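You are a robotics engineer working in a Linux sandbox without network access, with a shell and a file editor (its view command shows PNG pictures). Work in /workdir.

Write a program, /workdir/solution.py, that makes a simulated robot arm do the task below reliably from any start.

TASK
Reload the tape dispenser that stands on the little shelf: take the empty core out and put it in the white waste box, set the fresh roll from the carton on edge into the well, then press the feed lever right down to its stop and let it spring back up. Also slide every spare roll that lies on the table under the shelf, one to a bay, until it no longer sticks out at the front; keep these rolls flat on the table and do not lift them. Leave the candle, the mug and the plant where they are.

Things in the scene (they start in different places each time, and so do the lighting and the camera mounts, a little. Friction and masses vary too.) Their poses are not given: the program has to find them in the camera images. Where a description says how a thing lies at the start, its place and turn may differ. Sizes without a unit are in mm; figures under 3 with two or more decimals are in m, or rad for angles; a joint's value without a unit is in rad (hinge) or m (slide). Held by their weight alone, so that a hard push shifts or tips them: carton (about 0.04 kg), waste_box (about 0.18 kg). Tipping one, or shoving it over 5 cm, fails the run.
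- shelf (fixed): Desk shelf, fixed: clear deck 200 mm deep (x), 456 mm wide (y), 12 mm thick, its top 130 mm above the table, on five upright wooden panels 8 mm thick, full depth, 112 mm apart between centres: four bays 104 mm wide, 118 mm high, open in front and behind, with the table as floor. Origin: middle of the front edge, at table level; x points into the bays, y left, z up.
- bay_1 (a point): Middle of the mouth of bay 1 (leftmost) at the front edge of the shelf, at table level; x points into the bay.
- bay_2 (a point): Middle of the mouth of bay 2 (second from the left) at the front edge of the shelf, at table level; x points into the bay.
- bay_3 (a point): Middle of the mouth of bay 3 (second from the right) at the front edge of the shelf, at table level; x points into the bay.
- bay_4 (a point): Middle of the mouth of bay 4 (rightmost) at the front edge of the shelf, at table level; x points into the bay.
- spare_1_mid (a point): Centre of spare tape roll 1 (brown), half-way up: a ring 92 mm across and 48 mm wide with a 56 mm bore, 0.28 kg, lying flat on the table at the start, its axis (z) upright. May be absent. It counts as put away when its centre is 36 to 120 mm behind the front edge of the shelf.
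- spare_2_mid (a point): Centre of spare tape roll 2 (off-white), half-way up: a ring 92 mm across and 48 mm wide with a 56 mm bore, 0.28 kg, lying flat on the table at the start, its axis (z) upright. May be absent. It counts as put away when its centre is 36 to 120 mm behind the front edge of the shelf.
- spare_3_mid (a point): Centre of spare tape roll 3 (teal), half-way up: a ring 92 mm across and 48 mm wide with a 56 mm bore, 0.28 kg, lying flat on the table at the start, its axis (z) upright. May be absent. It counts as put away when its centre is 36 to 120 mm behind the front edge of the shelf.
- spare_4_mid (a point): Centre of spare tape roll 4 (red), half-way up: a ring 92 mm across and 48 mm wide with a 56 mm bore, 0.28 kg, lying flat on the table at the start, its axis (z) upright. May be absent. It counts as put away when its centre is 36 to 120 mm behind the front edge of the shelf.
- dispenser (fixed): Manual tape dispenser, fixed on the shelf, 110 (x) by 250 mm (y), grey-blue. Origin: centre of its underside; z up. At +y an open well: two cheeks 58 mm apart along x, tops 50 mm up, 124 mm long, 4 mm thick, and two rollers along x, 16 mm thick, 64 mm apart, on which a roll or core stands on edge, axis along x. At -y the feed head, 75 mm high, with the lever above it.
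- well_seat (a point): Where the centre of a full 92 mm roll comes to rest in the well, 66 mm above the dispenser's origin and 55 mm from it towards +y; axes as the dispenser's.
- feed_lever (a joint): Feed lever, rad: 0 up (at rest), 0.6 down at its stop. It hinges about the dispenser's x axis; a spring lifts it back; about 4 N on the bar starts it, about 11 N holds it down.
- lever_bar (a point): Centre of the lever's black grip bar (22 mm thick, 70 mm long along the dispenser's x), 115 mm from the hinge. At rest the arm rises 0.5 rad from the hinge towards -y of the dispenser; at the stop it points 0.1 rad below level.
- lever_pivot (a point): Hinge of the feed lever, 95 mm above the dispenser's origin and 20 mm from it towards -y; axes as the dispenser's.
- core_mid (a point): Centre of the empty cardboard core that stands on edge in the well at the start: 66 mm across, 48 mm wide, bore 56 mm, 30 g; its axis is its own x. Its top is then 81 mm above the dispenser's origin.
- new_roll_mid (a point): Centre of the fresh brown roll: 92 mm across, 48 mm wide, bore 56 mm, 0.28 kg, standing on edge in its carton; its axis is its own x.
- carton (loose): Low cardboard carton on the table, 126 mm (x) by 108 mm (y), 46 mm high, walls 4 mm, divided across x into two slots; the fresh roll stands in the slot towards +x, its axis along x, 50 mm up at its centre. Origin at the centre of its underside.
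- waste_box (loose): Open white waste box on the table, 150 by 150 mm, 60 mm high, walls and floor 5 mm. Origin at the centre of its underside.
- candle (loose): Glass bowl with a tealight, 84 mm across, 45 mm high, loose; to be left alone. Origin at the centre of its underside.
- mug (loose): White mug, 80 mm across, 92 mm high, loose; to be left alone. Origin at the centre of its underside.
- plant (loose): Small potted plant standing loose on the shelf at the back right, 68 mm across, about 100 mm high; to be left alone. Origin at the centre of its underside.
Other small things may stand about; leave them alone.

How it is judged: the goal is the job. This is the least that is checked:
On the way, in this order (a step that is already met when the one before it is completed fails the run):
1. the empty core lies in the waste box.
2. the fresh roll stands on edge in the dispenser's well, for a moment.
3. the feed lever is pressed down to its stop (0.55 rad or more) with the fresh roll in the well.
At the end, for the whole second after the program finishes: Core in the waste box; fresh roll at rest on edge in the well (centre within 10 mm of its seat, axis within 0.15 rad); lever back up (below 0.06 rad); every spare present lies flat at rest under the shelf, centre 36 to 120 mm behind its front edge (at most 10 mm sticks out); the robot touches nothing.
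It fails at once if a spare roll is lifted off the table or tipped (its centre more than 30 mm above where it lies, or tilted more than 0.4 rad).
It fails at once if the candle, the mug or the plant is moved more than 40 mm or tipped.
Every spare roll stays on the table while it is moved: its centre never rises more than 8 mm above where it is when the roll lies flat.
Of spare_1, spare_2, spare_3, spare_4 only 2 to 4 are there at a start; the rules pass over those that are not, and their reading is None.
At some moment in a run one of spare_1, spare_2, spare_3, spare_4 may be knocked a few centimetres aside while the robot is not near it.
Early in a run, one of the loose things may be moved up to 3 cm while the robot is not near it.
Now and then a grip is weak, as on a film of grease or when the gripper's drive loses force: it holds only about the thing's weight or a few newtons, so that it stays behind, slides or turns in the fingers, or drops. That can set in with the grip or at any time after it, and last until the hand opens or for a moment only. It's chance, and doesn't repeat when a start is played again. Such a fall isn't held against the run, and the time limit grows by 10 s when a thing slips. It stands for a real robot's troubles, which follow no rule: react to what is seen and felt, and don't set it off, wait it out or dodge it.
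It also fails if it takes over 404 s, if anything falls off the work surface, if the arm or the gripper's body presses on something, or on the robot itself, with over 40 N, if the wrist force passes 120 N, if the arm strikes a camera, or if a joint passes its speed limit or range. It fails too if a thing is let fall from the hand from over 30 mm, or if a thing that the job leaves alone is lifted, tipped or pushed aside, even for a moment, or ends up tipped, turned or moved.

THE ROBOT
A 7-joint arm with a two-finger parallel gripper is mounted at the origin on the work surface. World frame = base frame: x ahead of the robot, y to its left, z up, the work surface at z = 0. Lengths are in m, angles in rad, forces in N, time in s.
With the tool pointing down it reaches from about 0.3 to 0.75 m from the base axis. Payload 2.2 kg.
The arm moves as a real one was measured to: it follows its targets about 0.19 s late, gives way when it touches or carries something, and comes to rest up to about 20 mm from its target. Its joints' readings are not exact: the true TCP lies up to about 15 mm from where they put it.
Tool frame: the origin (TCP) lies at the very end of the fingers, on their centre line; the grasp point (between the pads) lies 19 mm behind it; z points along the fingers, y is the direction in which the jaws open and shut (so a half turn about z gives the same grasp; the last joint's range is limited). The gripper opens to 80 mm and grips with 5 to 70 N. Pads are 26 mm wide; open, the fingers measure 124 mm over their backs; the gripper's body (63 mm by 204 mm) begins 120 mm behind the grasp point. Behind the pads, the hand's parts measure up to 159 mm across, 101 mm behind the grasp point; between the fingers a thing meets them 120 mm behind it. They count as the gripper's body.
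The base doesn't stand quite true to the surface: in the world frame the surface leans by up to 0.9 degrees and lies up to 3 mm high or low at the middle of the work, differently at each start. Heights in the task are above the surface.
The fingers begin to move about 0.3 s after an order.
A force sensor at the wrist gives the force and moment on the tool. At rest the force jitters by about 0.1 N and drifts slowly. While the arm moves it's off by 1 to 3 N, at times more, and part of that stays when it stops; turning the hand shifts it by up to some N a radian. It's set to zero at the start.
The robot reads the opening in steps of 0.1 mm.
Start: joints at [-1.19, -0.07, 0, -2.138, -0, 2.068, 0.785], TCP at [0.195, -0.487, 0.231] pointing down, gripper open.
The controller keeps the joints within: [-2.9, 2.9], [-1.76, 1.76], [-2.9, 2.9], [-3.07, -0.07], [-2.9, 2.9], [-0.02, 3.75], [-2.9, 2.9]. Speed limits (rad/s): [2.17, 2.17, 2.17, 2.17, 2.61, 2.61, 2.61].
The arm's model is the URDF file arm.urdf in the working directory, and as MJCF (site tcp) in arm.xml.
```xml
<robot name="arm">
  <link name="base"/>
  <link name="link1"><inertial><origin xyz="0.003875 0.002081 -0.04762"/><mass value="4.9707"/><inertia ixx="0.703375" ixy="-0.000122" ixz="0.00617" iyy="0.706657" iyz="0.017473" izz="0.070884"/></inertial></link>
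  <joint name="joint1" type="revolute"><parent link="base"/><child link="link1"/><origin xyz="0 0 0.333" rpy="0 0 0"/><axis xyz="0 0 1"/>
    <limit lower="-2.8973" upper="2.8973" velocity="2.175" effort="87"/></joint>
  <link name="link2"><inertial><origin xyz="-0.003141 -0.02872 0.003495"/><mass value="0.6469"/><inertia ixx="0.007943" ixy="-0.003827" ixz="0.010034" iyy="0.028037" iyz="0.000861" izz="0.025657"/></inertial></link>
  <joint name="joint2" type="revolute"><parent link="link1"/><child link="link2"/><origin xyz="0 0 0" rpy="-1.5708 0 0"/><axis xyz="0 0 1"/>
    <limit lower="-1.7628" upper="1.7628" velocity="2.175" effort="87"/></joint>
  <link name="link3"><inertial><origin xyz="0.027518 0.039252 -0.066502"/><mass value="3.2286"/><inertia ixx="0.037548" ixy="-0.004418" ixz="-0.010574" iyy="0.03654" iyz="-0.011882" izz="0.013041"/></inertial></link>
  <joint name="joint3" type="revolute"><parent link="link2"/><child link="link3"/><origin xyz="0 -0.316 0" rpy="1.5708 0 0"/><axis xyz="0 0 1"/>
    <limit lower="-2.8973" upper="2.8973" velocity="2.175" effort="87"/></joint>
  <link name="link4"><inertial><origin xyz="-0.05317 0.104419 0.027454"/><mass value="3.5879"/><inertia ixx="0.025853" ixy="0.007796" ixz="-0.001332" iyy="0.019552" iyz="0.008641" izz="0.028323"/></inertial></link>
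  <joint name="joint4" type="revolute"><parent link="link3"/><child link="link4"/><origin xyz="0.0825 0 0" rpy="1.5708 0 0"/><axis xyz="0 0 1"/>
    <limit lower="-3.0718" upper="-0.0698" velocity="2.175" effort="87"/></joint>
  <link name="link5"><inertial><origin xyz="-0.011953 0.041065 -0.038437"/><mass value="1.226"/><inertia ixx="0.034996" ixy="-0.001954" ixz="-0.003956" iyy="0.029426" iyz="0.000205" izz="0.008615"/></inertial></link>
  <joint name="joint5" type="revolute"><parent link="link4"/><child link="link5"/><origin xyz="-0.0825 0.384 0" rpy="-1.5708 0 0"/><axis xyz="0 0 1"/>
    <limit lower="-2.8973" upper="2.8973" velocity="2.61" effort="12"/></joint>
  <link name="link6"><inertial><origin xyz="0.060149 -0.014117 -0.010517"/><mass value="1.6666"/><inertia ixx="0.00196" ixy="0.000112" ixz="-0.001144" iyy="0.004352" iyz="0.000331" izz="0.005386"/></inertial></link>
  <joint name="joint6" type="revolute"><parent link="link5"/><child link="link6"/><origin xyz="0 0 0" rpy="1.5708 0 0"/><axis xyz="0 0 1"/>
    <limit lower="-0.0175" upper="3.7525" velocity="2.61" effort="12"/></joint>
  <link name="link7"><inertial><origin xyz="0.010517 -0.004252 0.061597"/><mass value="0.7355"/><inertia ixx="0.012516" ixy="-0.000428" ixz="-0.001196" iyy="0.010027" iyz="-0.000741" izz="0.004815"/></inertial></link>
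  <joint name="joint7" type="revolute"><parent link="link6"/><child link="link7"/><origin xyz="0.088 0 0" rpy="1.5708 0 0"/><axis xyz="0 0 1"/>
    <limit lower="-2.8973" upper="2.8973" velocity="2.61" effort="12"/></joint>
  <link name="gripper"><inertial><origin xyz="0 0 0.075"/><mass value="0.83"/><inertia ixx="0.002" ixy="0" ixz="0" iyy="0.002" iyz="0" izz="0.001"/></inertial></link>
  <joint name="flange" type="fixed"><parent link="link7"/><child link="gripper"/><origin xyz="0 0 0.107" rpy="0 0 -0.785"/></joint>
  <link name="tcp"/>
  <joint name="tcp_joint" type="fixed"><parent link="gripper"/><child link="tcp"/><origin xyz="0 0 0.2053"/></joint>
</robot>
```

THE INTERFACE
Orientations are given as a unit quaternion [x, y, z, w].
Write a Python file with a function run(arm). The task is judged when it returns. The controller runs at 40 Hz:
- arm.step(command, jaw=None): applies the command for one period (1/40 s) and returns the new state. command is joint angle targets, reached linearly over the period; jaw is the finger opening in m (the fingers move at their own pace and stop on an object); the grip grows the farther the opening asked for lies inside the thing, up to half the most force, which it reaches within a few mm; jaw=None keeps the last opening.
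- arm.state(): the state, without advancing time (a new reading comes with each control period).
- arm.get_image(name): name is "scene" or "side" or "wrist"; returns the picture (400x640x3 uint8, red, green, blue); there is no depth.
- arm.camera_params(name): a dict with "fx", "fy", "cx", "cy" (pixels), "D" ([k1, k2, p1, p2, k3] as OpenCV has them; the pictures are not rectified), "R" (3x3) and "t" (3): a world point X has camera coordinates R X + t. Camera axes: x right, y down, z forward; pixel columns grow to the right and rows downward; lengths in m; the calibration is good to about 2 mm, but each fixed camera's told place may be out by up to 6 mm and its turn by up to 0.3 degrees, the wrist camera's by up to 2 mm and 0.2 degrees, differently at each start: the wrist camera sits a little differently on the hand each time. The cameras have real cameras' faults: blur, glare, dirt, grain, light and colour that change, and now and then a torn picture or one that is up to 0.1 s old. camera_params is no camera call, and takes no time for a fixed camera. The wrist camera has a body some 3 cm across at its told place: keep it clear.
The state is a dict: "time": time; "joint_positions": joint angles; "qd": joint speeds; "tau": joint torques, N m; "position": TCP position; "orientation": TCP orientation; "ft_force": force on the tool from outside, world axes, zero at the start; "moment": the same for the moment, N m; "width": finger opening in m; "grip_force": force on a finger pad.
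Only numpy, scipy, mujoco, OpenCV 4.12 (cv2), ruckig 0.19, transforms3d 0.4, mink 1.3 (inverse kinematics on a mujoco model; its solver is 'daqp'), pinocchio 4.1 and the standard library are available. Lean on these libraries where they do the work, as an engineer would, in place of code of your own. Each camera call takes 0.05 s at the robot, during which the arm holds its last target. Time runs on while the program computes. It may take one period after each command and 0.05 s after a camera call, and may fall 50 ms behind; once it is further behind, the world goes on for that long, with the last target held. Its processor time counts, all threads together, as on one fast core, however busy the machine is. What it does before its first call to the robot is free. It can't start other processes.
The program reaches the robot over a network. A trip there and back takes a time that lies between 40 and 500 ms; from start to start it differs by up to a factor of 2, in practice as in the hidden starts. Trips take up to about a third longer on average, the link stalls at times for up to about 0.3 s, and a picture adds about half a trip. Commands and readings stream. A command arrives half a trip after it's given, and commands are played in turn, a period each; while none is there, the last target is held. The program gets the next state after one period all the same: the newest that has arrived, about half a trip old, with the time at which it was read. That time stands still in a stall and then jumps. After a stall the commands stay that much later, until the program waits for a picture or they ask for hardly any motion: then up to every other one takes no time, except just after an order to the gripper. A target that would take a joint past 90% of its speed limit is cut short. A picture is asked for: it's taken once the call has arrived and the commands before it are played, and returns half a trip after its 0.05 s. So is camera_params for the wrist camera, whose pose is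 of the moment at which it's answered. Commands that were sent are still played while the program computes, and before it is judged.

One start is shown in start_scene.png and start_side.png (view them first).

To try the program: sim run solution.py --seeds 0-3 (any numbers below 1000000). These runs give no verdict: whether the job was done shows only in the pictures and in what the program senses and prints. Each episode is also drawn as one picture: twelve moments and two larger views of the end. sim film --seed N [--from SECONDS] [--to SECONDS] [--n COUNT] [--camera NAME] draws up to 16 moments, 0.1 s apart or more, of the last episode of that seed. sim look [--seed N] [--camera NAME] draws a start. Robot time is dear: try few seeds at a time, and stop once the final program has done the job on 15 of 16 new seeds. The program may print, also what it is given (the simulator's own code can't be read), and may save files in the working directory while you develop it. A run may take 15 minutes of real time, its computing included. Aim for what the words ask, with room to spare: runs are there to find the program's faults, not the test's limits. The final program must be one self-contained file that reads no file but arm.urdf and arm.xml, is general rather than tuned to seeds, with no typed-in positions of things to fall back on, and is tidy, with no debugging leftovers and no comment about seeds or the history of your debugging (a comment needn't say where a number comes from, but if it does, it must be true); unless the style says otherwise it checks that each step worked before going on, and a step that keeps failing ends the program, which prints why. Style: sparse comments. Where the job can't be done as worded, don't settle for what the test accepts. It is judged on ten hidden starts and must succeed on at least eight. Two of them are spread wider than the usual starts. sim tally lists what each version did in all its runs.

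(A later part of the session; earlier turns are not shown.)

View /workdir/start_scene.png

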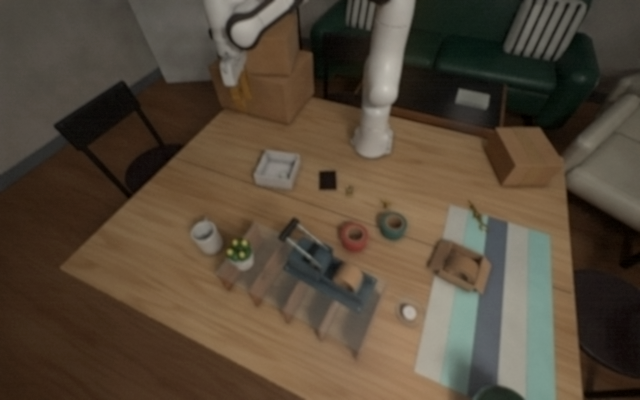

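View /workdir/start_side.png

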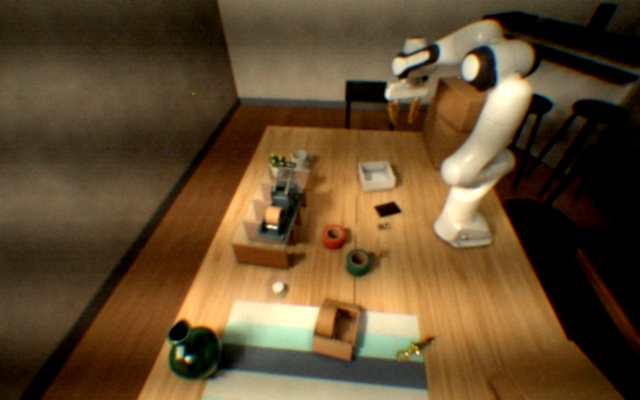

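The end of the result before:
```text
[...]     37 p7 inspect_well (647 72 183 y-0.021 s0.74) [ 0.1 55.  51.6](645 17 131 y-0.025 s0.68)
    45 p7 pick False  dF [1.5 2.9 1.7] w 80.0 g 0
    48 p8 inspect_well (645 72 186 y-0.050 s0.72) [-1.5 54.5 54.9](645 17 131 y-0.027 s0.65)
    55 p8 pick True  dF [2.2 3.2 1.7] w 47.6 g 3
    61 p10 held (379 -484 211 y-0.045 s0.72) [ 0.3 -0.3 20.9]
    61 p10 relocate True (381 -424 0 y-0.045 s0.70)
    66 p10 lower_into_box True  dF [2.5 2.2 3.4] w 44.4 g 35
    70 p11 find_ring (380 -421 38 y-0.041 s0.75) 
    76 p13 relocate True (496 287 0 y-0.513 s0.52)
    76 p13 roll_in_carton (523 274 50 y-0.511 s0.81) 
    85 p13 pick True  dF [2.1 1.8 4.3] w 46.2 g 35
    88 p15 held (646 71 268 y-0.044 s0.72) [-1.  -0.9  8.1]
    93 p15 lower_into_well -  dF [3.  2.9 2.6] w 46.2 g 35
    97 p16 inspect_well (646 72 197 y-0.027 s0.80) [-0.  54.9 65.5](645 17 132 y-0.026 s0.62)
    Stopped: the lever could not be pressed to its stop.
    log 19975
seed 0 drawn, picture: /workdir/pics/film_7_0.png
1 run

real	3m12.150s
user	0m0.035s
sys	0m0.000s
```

```bash
cd /workdir; cat > dev/an.py <<'E'
import sys,pickle;sys.path.insert(0,'/workdir')
exec(open('/workdir/solution.py').read());exec(open('/workdir/dev/dbg.py').read())
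def load(k):
    L=pickle.load(open(f'/workdir/data/r{k}.pkl','rb'));rig=Rig(L['rig'][0],np.zeros(7));rig.mount=L['rig'][1];rig.errors=L['pics'][-1][3];return L,rig
def vw(L,rig,i): return View(rig,*L['pics'][i][:3])
def th(L,i): return [Thing(globals()[n],T) for n,T in L['pics'][min(i,len(L['pics'])-1)][4]]
if __name__=='__main__':
    L,rig=load(sys.argv[1])
    if sys.argv[2]=='t':
        a,b,n=map(float,sys.argv[3:6])
        for c,q,s in L['steps'][::int(n)]:
            if a<=s['time']<=b:
                G,H=rig.hand(q),rig.hand(s['joint_positions'])
                print('%.2f'%s['time'],(G[:3,3]*1e3).round(0),((H-G)[:3,3]*1e3).round(1),(turn_between(G,H)*1e3).round(0),s['ft_force'].round(1),'%.1f %.0f'%(s['width']*1e3,s['grip_force']))
    else:
        ims=[]
        for i in map(int,sys.argv[3:]):
            im=overlay(vw(L,rig,i),th(L,i+1),1) if sys.argv[2]=='o' else L['pics'][i][0][...,::-1].copy()
            cv2.putText(im,f"{i} t={L['pics'][i][5]:.0f}",(5,15),0,.5,(0,0,255));ims.append(im)
        sheet(ims,'/workdir/m.png',3 if len(ims)>4 else 2)
E
python dev/an.py 19975 t 37 57 10; python dev/an.py 19975 t 97 112 8; python dev/an.py 19975 o 5 7 8 10 11 13 15 16 17
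```

View /workdir/m.png

```text
37.23 [646.  40. 252.] [  2.  -56.2  23.4] [ 4.  7. -8.] [-2.1 -5.3 -0. ] 80.0 0
37.48 [647.  71. 237.] [  2.1 -70.3  32.7] [ 5.  4. -5.] [-2.7 -7.2 -0.6] 80.0 0
37.97 [647.  72. 236.] [-0.6  6.4 -2.6] [6. 7. 6.] [-1.9 -3.8 -0.7] 80.0 0
38.49 [647.  72. 236.] [ 0.6  4.  -2.7] [3. 4. 3.] [-2.1 -4.4  0.2] 80.0 0
38.73 [647.  72. 236.] [ 1.9 -3.5 -0.3] [ 0. -0. -7.] [-1.9 -4.7 -0. ] 80.0 0
39.25 [647.  72. 236.] [ 1.4 -2.6  0.2] [ 0. -1. -5.] [-2.5 -4.7 -0.3] 80.0 0
39.48 [647.  72. 236.] [ 0.8 -0.8  0.5] [ 0. -1. -2.] [-2.1 -4.8  0. ] 80.0 0
39.75 [647.  72. 228.] [ 0.7 -0.9  8.9] [ 0. -0. -2.] [-2.  -4.8 -0.1] 80.0 0
39.98 [647.  72. 208.] [ 0.5 -0.9 28. ] [-0. -0. -2.] [-2.  -4.6 -0. ] 80.0 0
40.25 [647.  72. 193.] [-0.2 -1.  32.5] [ 0. -1. -2.] [-3.  -5.   1.2] 80.0 0
40.47 [647.  72. 192.] [-0.4 -0.9 15.8] [-0.  0. -2.] [-1.3 -4.5 -0.3] 80.0 0
40.97 [647.  72. 192.] [-0.4 -0.9 -0.8] [-0.  3. -2.] [-2.3 -4.7 -0. ] 80.0 0
41.48 [647.  72. 192.] [-0.3 -0.9 -0.8] [-0.  3. -2.] [-2.1 -4.4 -0.1] 76.6 0
41.73 [647.  72. 192.] [-0.3 -0.9 -0.8] [-0.  3. -2.] [-2.3 -4.6 -0. ] 52.7 0
41.98 [647.  72. 192.] [-0.3 -0.9 -0.8] [-0.  3. -2.] [-2.  -4.7 -0.3] 46.0 19
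42.20 [647.  72. 192.] [-0.3 -0.8 -0.8] [-0.  3. -2.] [-2.3 -4.6 -0.2] 47.9 1
42.46 [647.  72. 192.] [-0.3 -0.8 -0.8] [-0.  3. -2.] [-2.2 -4.8 -0.3] 47.9 1
42.97 [647.  72. 192.] [-0.3 -0.8 -0.8] [-0.  3. -2.] [-2.2 -4.7 -0.1] 50.1 0
43.20 [647.  72. 192.] [-0.3 -0.8 -0.8] [-0.  3. -2.] [-2.2 -4.7 -0.2] 71.8 0
43.48 [647.  72. 192.] [-0.3 -0.8 -0.8] [-0.  3. -2.] [-2.2 -4.7 -0. ] 80.0 0
43.70 [647.  72. 192.] [-0.3 -0.8 -0.8] [-0.  3. -2.] [-2.2 -4.6 -0.1] 80.0 0
43.88 [647.  72. 201.] [-0.3 -0.8 -9.4] [-0.  3. -2.] [-2.1 -4.8 -0.1] 80.0 0
44.18 [647.  72. 225.] [ -0.3  -0.8 -33.3] [-0.  3. -2.] [-2.2 -4.7 -0.1] 80.0 0
44.46 [647.  72. 249.] [  0.6  -0.6 -54.2] [-0.  2. -2.] [-2.3 -3.8 -1.6] 80.0 0
44.73 [647.  72. 262.] [  0.7  -0.5 -42.7] [ 0.  1. -1.] [-1.7 -5.2 -1.6] 80.0 0
45.28 [647.  72. 262.] [ 0.4 -0.3  0. ] [ 1. -3. -1.] [-2.2 -4.7  0.1] 80.0 0
45.83 [647.  72. 262.] [-0.  -0.4  0. ] [ 0. -1. -1.] [-2.1 -5.  -0.2] 80.0 0
46.07 [647.  72. 262.] [-0.1 -0.4  0. ] [ 0. -1. -1.] [-2.3 -4.8 -0.3] 80.0 0
46.34 [647.  72. 262.] [-0.  -0.4  0. ] [ 0. -1. -1.] [-2.4 -4.9 -0.2] 80.0 0
46.58 [646.  62. 264.] [ 0.2 10.  -2.3] [ 0. -1. -1.] [-2.1 -4.9 -0.1] 80.0 0
46.84 [645.  14. 275.] [  1.5  57.7 -13.2] [ 0. -1.  1.] [-2.1 -4.3 -0.2] 80.0 0
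47.09 [644. -17. 282.] [  2.6  68.9 -18.6] [-0.  1.  1.] [-2.7 -3.4  1.6] 80.0 0
47.58 [644. -18. 282.] [ 1.2 -4.  -1.5] [ 3. -0. -7.] [-2.2 -6.1  0. ] 80.0 0
47.83 [644. -18. 282.] [ 1.1 -0.8 -1.4] [ 4.  0. -2.] [-1.7 -4.6 -0.1] 80.0 0
48.48 [644. -12. 280.] [ 1.1 -5.8  1.1] [4. 0. 0.] [-1.9 -4.9 -0. ] 80.0 0
48.73 [645.  29. 260.] [  0.6 -47.5  21.3] [ 4.  0. 12.] [-1.8 -5.   0.1] 80.0 0
48.99 [645.  68. 241.] [ -0.1 -72.3  35.2] [ 5.  2. 21.] [-1.1 -8.1  0.8] 80.0 0
49.23 [645.  72. 239.] [  0.6 -31.6  16.6] [ 5.  2. 12.] [-4.1 -3.1 -0.4] 80.0 0
49.74 [645.  72. 239.] [ 0.   5.6 -3.2] [5. 6. 5.] [-2.  -5.  -0.2] 80.0 0
50.23 [645.  72. 239.] [ 1.6 -1.4 -1. ] [ 2.  1. -4.] [-2.1 -4.6  0.2] 80.0 0
50.47 [645.  72. 239.] [ 2.  -3.4  0.6] [ 1. -1. -7.] [-2.2 -4.8 -0.1] 80.0 0
50.98 [645.  72. 239.] [ 0.8 -1.3  0.2] [ 0. -0. -3.] [-2.2 -4.6 -0.3] 80.0 0
51.23 [645.  72. 237.] [ 0.5 -0.9  2.4] [ 0. -0. -2.] [-2.2 -5.  -0.1] 80.0 0
51.48 [645.  72. 221.] [ 0.5 -0.9 18.3] [ 0.  0. -2.] [-2.2 -4.8 -0.2] 80.0 0
51.70 [645.  72. 202.] [ 0.1 -0.9 34.1] [ 0. -0. -2.] [-2.4 -5.4  0.7] 80.0 0
51.98 [645.  72. 195.] [-0.6 -1.  22.4] [ 0.  0. -2.] [-2.5 -4.8  0.2] 80.0 0
52.48 [645.  72. 195.] [-0.6 -0.9 -0.7] [-0.  4. -2.] [-2.4 -5.2  0.3] 80.0 0
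52.98 [645.  72. 195.] [-0.5 -0.8 -0.7] [-0.  3. -2.] [-2.2 -5.1 -0. ] 80.0 0
53.22 [645.  72. 195.] [-0.5 -0.8 -0.7] [-0.  3. -2.] [-2.  -5.2 -0.1] 66.8 0
53.47 [645.  72. 195.] [-0.4 -0.8 -0.7] [-0.  3. -2.] [-2.4 -5.1  0.5] 44.9 35
53.72 [645.  72. 195.] [-0.4 -0.8 -0.7] [-0.  3. -2.] [-2.4 -5.   0.3] 44.9 35
53.98 [645.  72. 197.] [-0.4 -0.8 -2.4] [-0.  3. -2.] [-2.3 -5.3  0.3] 44.9 35
54.22 [645.  72. 215.] [ -0.4  -0.8 -20.7] [-0.  3. -2.] [-2.3 -5.1  0.3] 44.9 35
54.47 [645.  72. 240.] [  0.3  -0.7 -43.6] [-0.  2. -2.] [-2.4 -4.6 -1.4] 44.9 35
54.72 [645.  72. 261.] [  0.5  -0.5 -45.6] [-0.  2. -1.] [-3.  -4.2 -0.2] 44.9 35
54.98 [645.  72. 265.] [ -0.   -0.4 -20.9] [ 0.  0. -1.] [-2.5 -4.9 -0.1] 44.9 35
55.42 [645.  72. 265.] [ 0.1 -0.4 -0.5] [ 1. -1. -1.] [-2.1 -4.7 -0.3] 47.6 3
55.71 [623.  72. 267.] [22.  -1.  -2.8] [ 0. -0. -4.] [-2.  -4.8 -0.4] 44.4 35
55.96 [557.  74. 274.] [ 86.6  -2.9 -10.1] [  0.   2. -14.] [-2.1 -5.1 -0.4] 44.4 35
56.21 [499.  76. 280.] [119.3  -2.7 -15.4] [  0.   9. -15.] [-1.4 -5.3 -1.4] 44.4 35
56.46 [487.  76. 281.] [70.7  1.1 -5. ] [ 0. 15. -5.] [-2.8 -5.6  0.1] 44.4 35
56.69 [484.  63. 280.] [17.  16.1  6. ] [-0. 14.  3.] [-2.3 -4.7 -0. ] 44.4 35
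56.95 [473.   4. 275.] [ 7.1 72.2  9.9] [-1. 18.  5.] [-3.2 -4.3  0. ] 44.4 35
97.00 [644. -18. 290.] [  2.9  -0.5 -10.9] [ 5.  3. -1.] [-2.1 -4.9 -0.2] 80.0 0
97.22 [644. -18. 315.] [  3.   -0.5 -36. ] [ 5.  2. -1.] [-2.  -5.  -0.2] 80.0 0
97.42 [644. -18. 325.] [  1.8  -0.4 -41.5] [ 5.  4. -1.] [-1.5 -4.5 -0.8] 74.6 0
97.60 [644. -22. 325.] [  0.6   3.6 -22.3] [ 5.  5. -1.] [-3.1 -5.8 -0.3] 56.9 0
97.81 [643. -52. 326.] [ 2.7 34.  -3.6] [ 5. -1. -1.] [-2.1 -5.   1. ] 36.0 0
98.02 [642. -90. 327.] [ 3.3 70.7 -3. ] [ 5. -1. -2.] [-1.9 -3.9 -0.5] 24.3 0
98.22 [ 642. -102.  328.] [ 2.2 57.7 -3.1] [ 4.  0. -2.] [-1.4 -3.5 -1.2] 24.0 0
98.64 [ 642. -102.  328.] [-1.1 -3.4 -1.6] [ 5. -0. -7.] [-1.8 -5.1  0. ] 24.0 0
98.83 [ 642. -102.  328.] [-0.4 -1.4 -1.6] [ 6.  0. -3.] [-2.1 -4.9  0.2] 24.0 0
99.47 [ 642. -102.  327.] [-0.4 -1.1 -0.2] [ 6. -0. -3.] [-2.1 -4.8  0. ] 24.0 0
99.68 [ 642. -102.  317.] [-0.3 -1.   9.7] [ 6. -0. -3.] [-2.2 -4.8 -0. ] 24.0 0
99.88 [ 642. -102.  306.] [-0.3 -0.9 20.2] [ 6.  0. -3.] [-1.9 -4.7  0.5] 24.0 0
100.07 [ 642. -102.  304.] [-0.2 -0.9 16.2] [ 6.  1. -3.] [-1.3 -5.1  0.4] 24.0 0
100.51 [ 642. -102.  304.] [-1.  -0.9 -1.1] [ 7.  5. -4.] [-2.  -4.8 -0.1] 24.0 0
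100.69 [ 642. -102.  303.] [-0.8 -0.9  0.1] [ 6.  4. -3.] [-2.1 -4.8  0.3] 24.0 0
100.91 [ 642. -102.  297.] [-0.7 -0.9  6. ] [ 6.  4. -3.] [-2.2 -4.7  0.3] 24.0 0
101.09 [ 642. -103.  290.] [-0.6  0.6 13.3] [ 6.  4. -3.] [-2.2 -4.8 -0. ] 24.0 0
101.31 [ 642. -107.  283.] [-0.3  4.3 15.6] [ 6.  3. -4.] [-1.8 -5.4 -0.2] 24.0 0
101.51 [ 642. -111.  275.] [-0.4  7.7 15. ] [ 6.  4. -4.] [-2.6 -5.5 -0.2] 24.0 0
101.70 [ 641. -114.  268.] [ 0.3  9.9 18.8] [ 6.  3. -3.] [-2.6 -4.4  3.7] 24.0 2
101.89 [ 641. -116.  260.] [ 0.2 10.  22.6] [ 6.  2. -2.] [-2.9 -4.5  4.1] 24.0 2
102.09 [ 641. -118.  253.] [-0.   8.5 23.8] [ 6.  0. -3.] [-2.7 -4.5  4.8] 24.0 2
102.31 [ 641. -119.  245.] [-0.2  6.2 22.8] [ 6.  0. -3.] [-3.5 -4.7  5.1] 24.0 3
102.50 [ 641. -120.  237.] [-0.3  4.3 22.6] [ 6.  1. -4.] [-3.1 -5.4  6.2] 24.0 3
102.71 [ 641. -120.  229.] [-0.4  2.2 21.5] [ 6.  2. -4.] [-3.1 -5.3  6.5] 24.0 3
102.91 [ 641. -120.  226.] [-0.6  0.7 17. ] [ 6.  2. -4.] [-2.8 -5.8  8.3] 24.0 4
103.11 [ 641. -120.  226.] [-0.7 -0.3  9.3] [ 6.  2. -5.] [-3.1 -6.4  7.1] 24.0 4
103.55 [ 641. -120.  226.] [-0.9 -0.8  2.5] [ 6.  3. -5.] [-2.9 -6.3  8.4] 24.0 4
103.97 [ 641. -120.  226.] [-1.4 -0.8 -2.4] [ 7.  6. -5.] [-1.5 -7.1  8.9] 24.0 5
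104.17 [ 641. -120.  226.] [-1.3 -0.8 -6.6] [ 7. 10. -6.] [-1.9 -6.6  8.9] 24.0 5
104.66 [ 641. -120.  226.] [-1.6 -0.8 -8.2] [ 8. 12. -6.] [-1.4 -7.3 12.1] 24.0 6
105.09 [ 641. -120.  226.] [-1.8 -0.9 -9.3] [ 8. 13. -6.] [-1.7 -7.  16.2] 24.0 8
105.25 [ 641. -120.  226.] [ -1.8  -1.  -10.2] [ 8. 13. -6.] [-1.4 -7.  17.5] 24.0 9
105.75 [ 641. -120.  226.] [ -2.   -1.1 -11.7] [ 8. 15. -6.] [-1.  -7.  21.5] 24.0 11
106.18 [ 641. -120.  226.] [ -2.2  -1.1 -13.3] [ 9. 16. -6.] [-1.  -7.2 25.7] 24.0 13
106.64 [ 641. -120.  226.] [ -2.5  -1.2 -14.9] [ 9. 18. -7.] [-0.8 -7.3 29.8] 24.0 15
106.84 [ 641. -120.  229.] [ -2.5  -1.3 -18. ] [ 9. 18. -7.] [-0.9 -7.4 29.9] 24.0 15
107.03 [ 641. -120.  239.] [ -0.8  -2.1 -23.2] [ 7.  9. -6.] [-5.  -5.5 13.3] 24.0 6
107.24 [ 641. -118.  251.] [ -1.6  -3.5 -32.1] [ 7. 10. -6.] [-1.1 -5.6  8.6] 24.0 5
107.43 [ 641. -115.  263.] [ -1.8  -6.3 -39.4] [ 8. 13. -6.] [-1.1 -6.2  8.9] 24.0 4
107.64 [ 641. -111.  274.] [ -1.5  -9.  -39.1] [ 8. 14. -4.] [-2.8 -6.8  7.3] 24.0 4
107.84 [ 642. -106.  285.] [ -1.4 -11.6 -35.4] [ 8. 12. -0.] [-2.2 -6.9  7.1] 24.0 3
108.03 [ 642. -102.  296.] [ -1.3 -12.1 -33.8] [ 7. 11.  1.] [-2.2 -7.   5.8] 24.0 3
108.22 [ 642. -102.  308.] [ -1.   -7.6 -34.8] [ 7. 10.  1.] [-2.8 -6.7  6.2] 24.0 3
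108.42 [ 642. -102.  320.] [ -0.8  -2.6 -36.1] [ 7. 10.  1.] [-1.4 -6.2  4.4] 24.0 2
108.64 [ 642. -102.  327.] [ -2.8   1.4 -34.8] [ 9. 18.  3.] [-1.7 -4.7 -0.3] 24.0 0
108.84 [ 642. -102.  327.] [ -4.    2.  -26.5] [ 9. 22.  3.] [-2.  -4.7  0.2] 24.0 0
109.29 [ 642. -102.  327.] [ 0.7  1.4 -5.8] [7. 5. 4.] [-1.6 -5.1  0.2] 24.0 0
109.50 [ 642. -102.  327.] [ 2.   1.2 -2.4] [6. 1. 3.] [-2.1 -4.9  0.2] 24.0 0
110.06 [ 642. -102.  326.] [ 1.9  1.2 -0.6] [6. 1. 4.] [-2.1 -4.7  0. ] 24.0 0
110.29 [ 642. -102.  315.] [ 1.9  1.1 10.2] [6. 1. 3.] [-2.2 -4.8 -0.1] 24.0 0
110.49 [ 642. -102.  305.] [ 1.6  1.  19.1] [6. 2. 3.] [-2.2 -4.6  0.3] 24.0 0
110.68 [ 642. -102.  304.] [ 1.9  1.  12.1] [6. 2. 3.] [-1.5 -4.7  0.6] 24.0 0
111.13 [ 642. -102.  304.] [ 1.2  1.5 -2.3] [7. 5. 3.] [-2.  -4.4  0.2] 24.0 0
111.58 [ 642. -102.  304.] [ 1.4  0.2 -0.8] [3. 1. 1.] [-2.1 -4.7  0.3] 24.0 0
111.78 [ 642. -102.  304.] [ 0.9 -0.1  0.3] [ 2. -0. -0.] [-2.4 -4.7 -0.2] 24.0 0
111.97 [ 642. -102.  303.] [ 0.7 -0.2  1.2] [ 2.  0. -0.] [-2.3 -4.8 -0.3] 24.0 0
```

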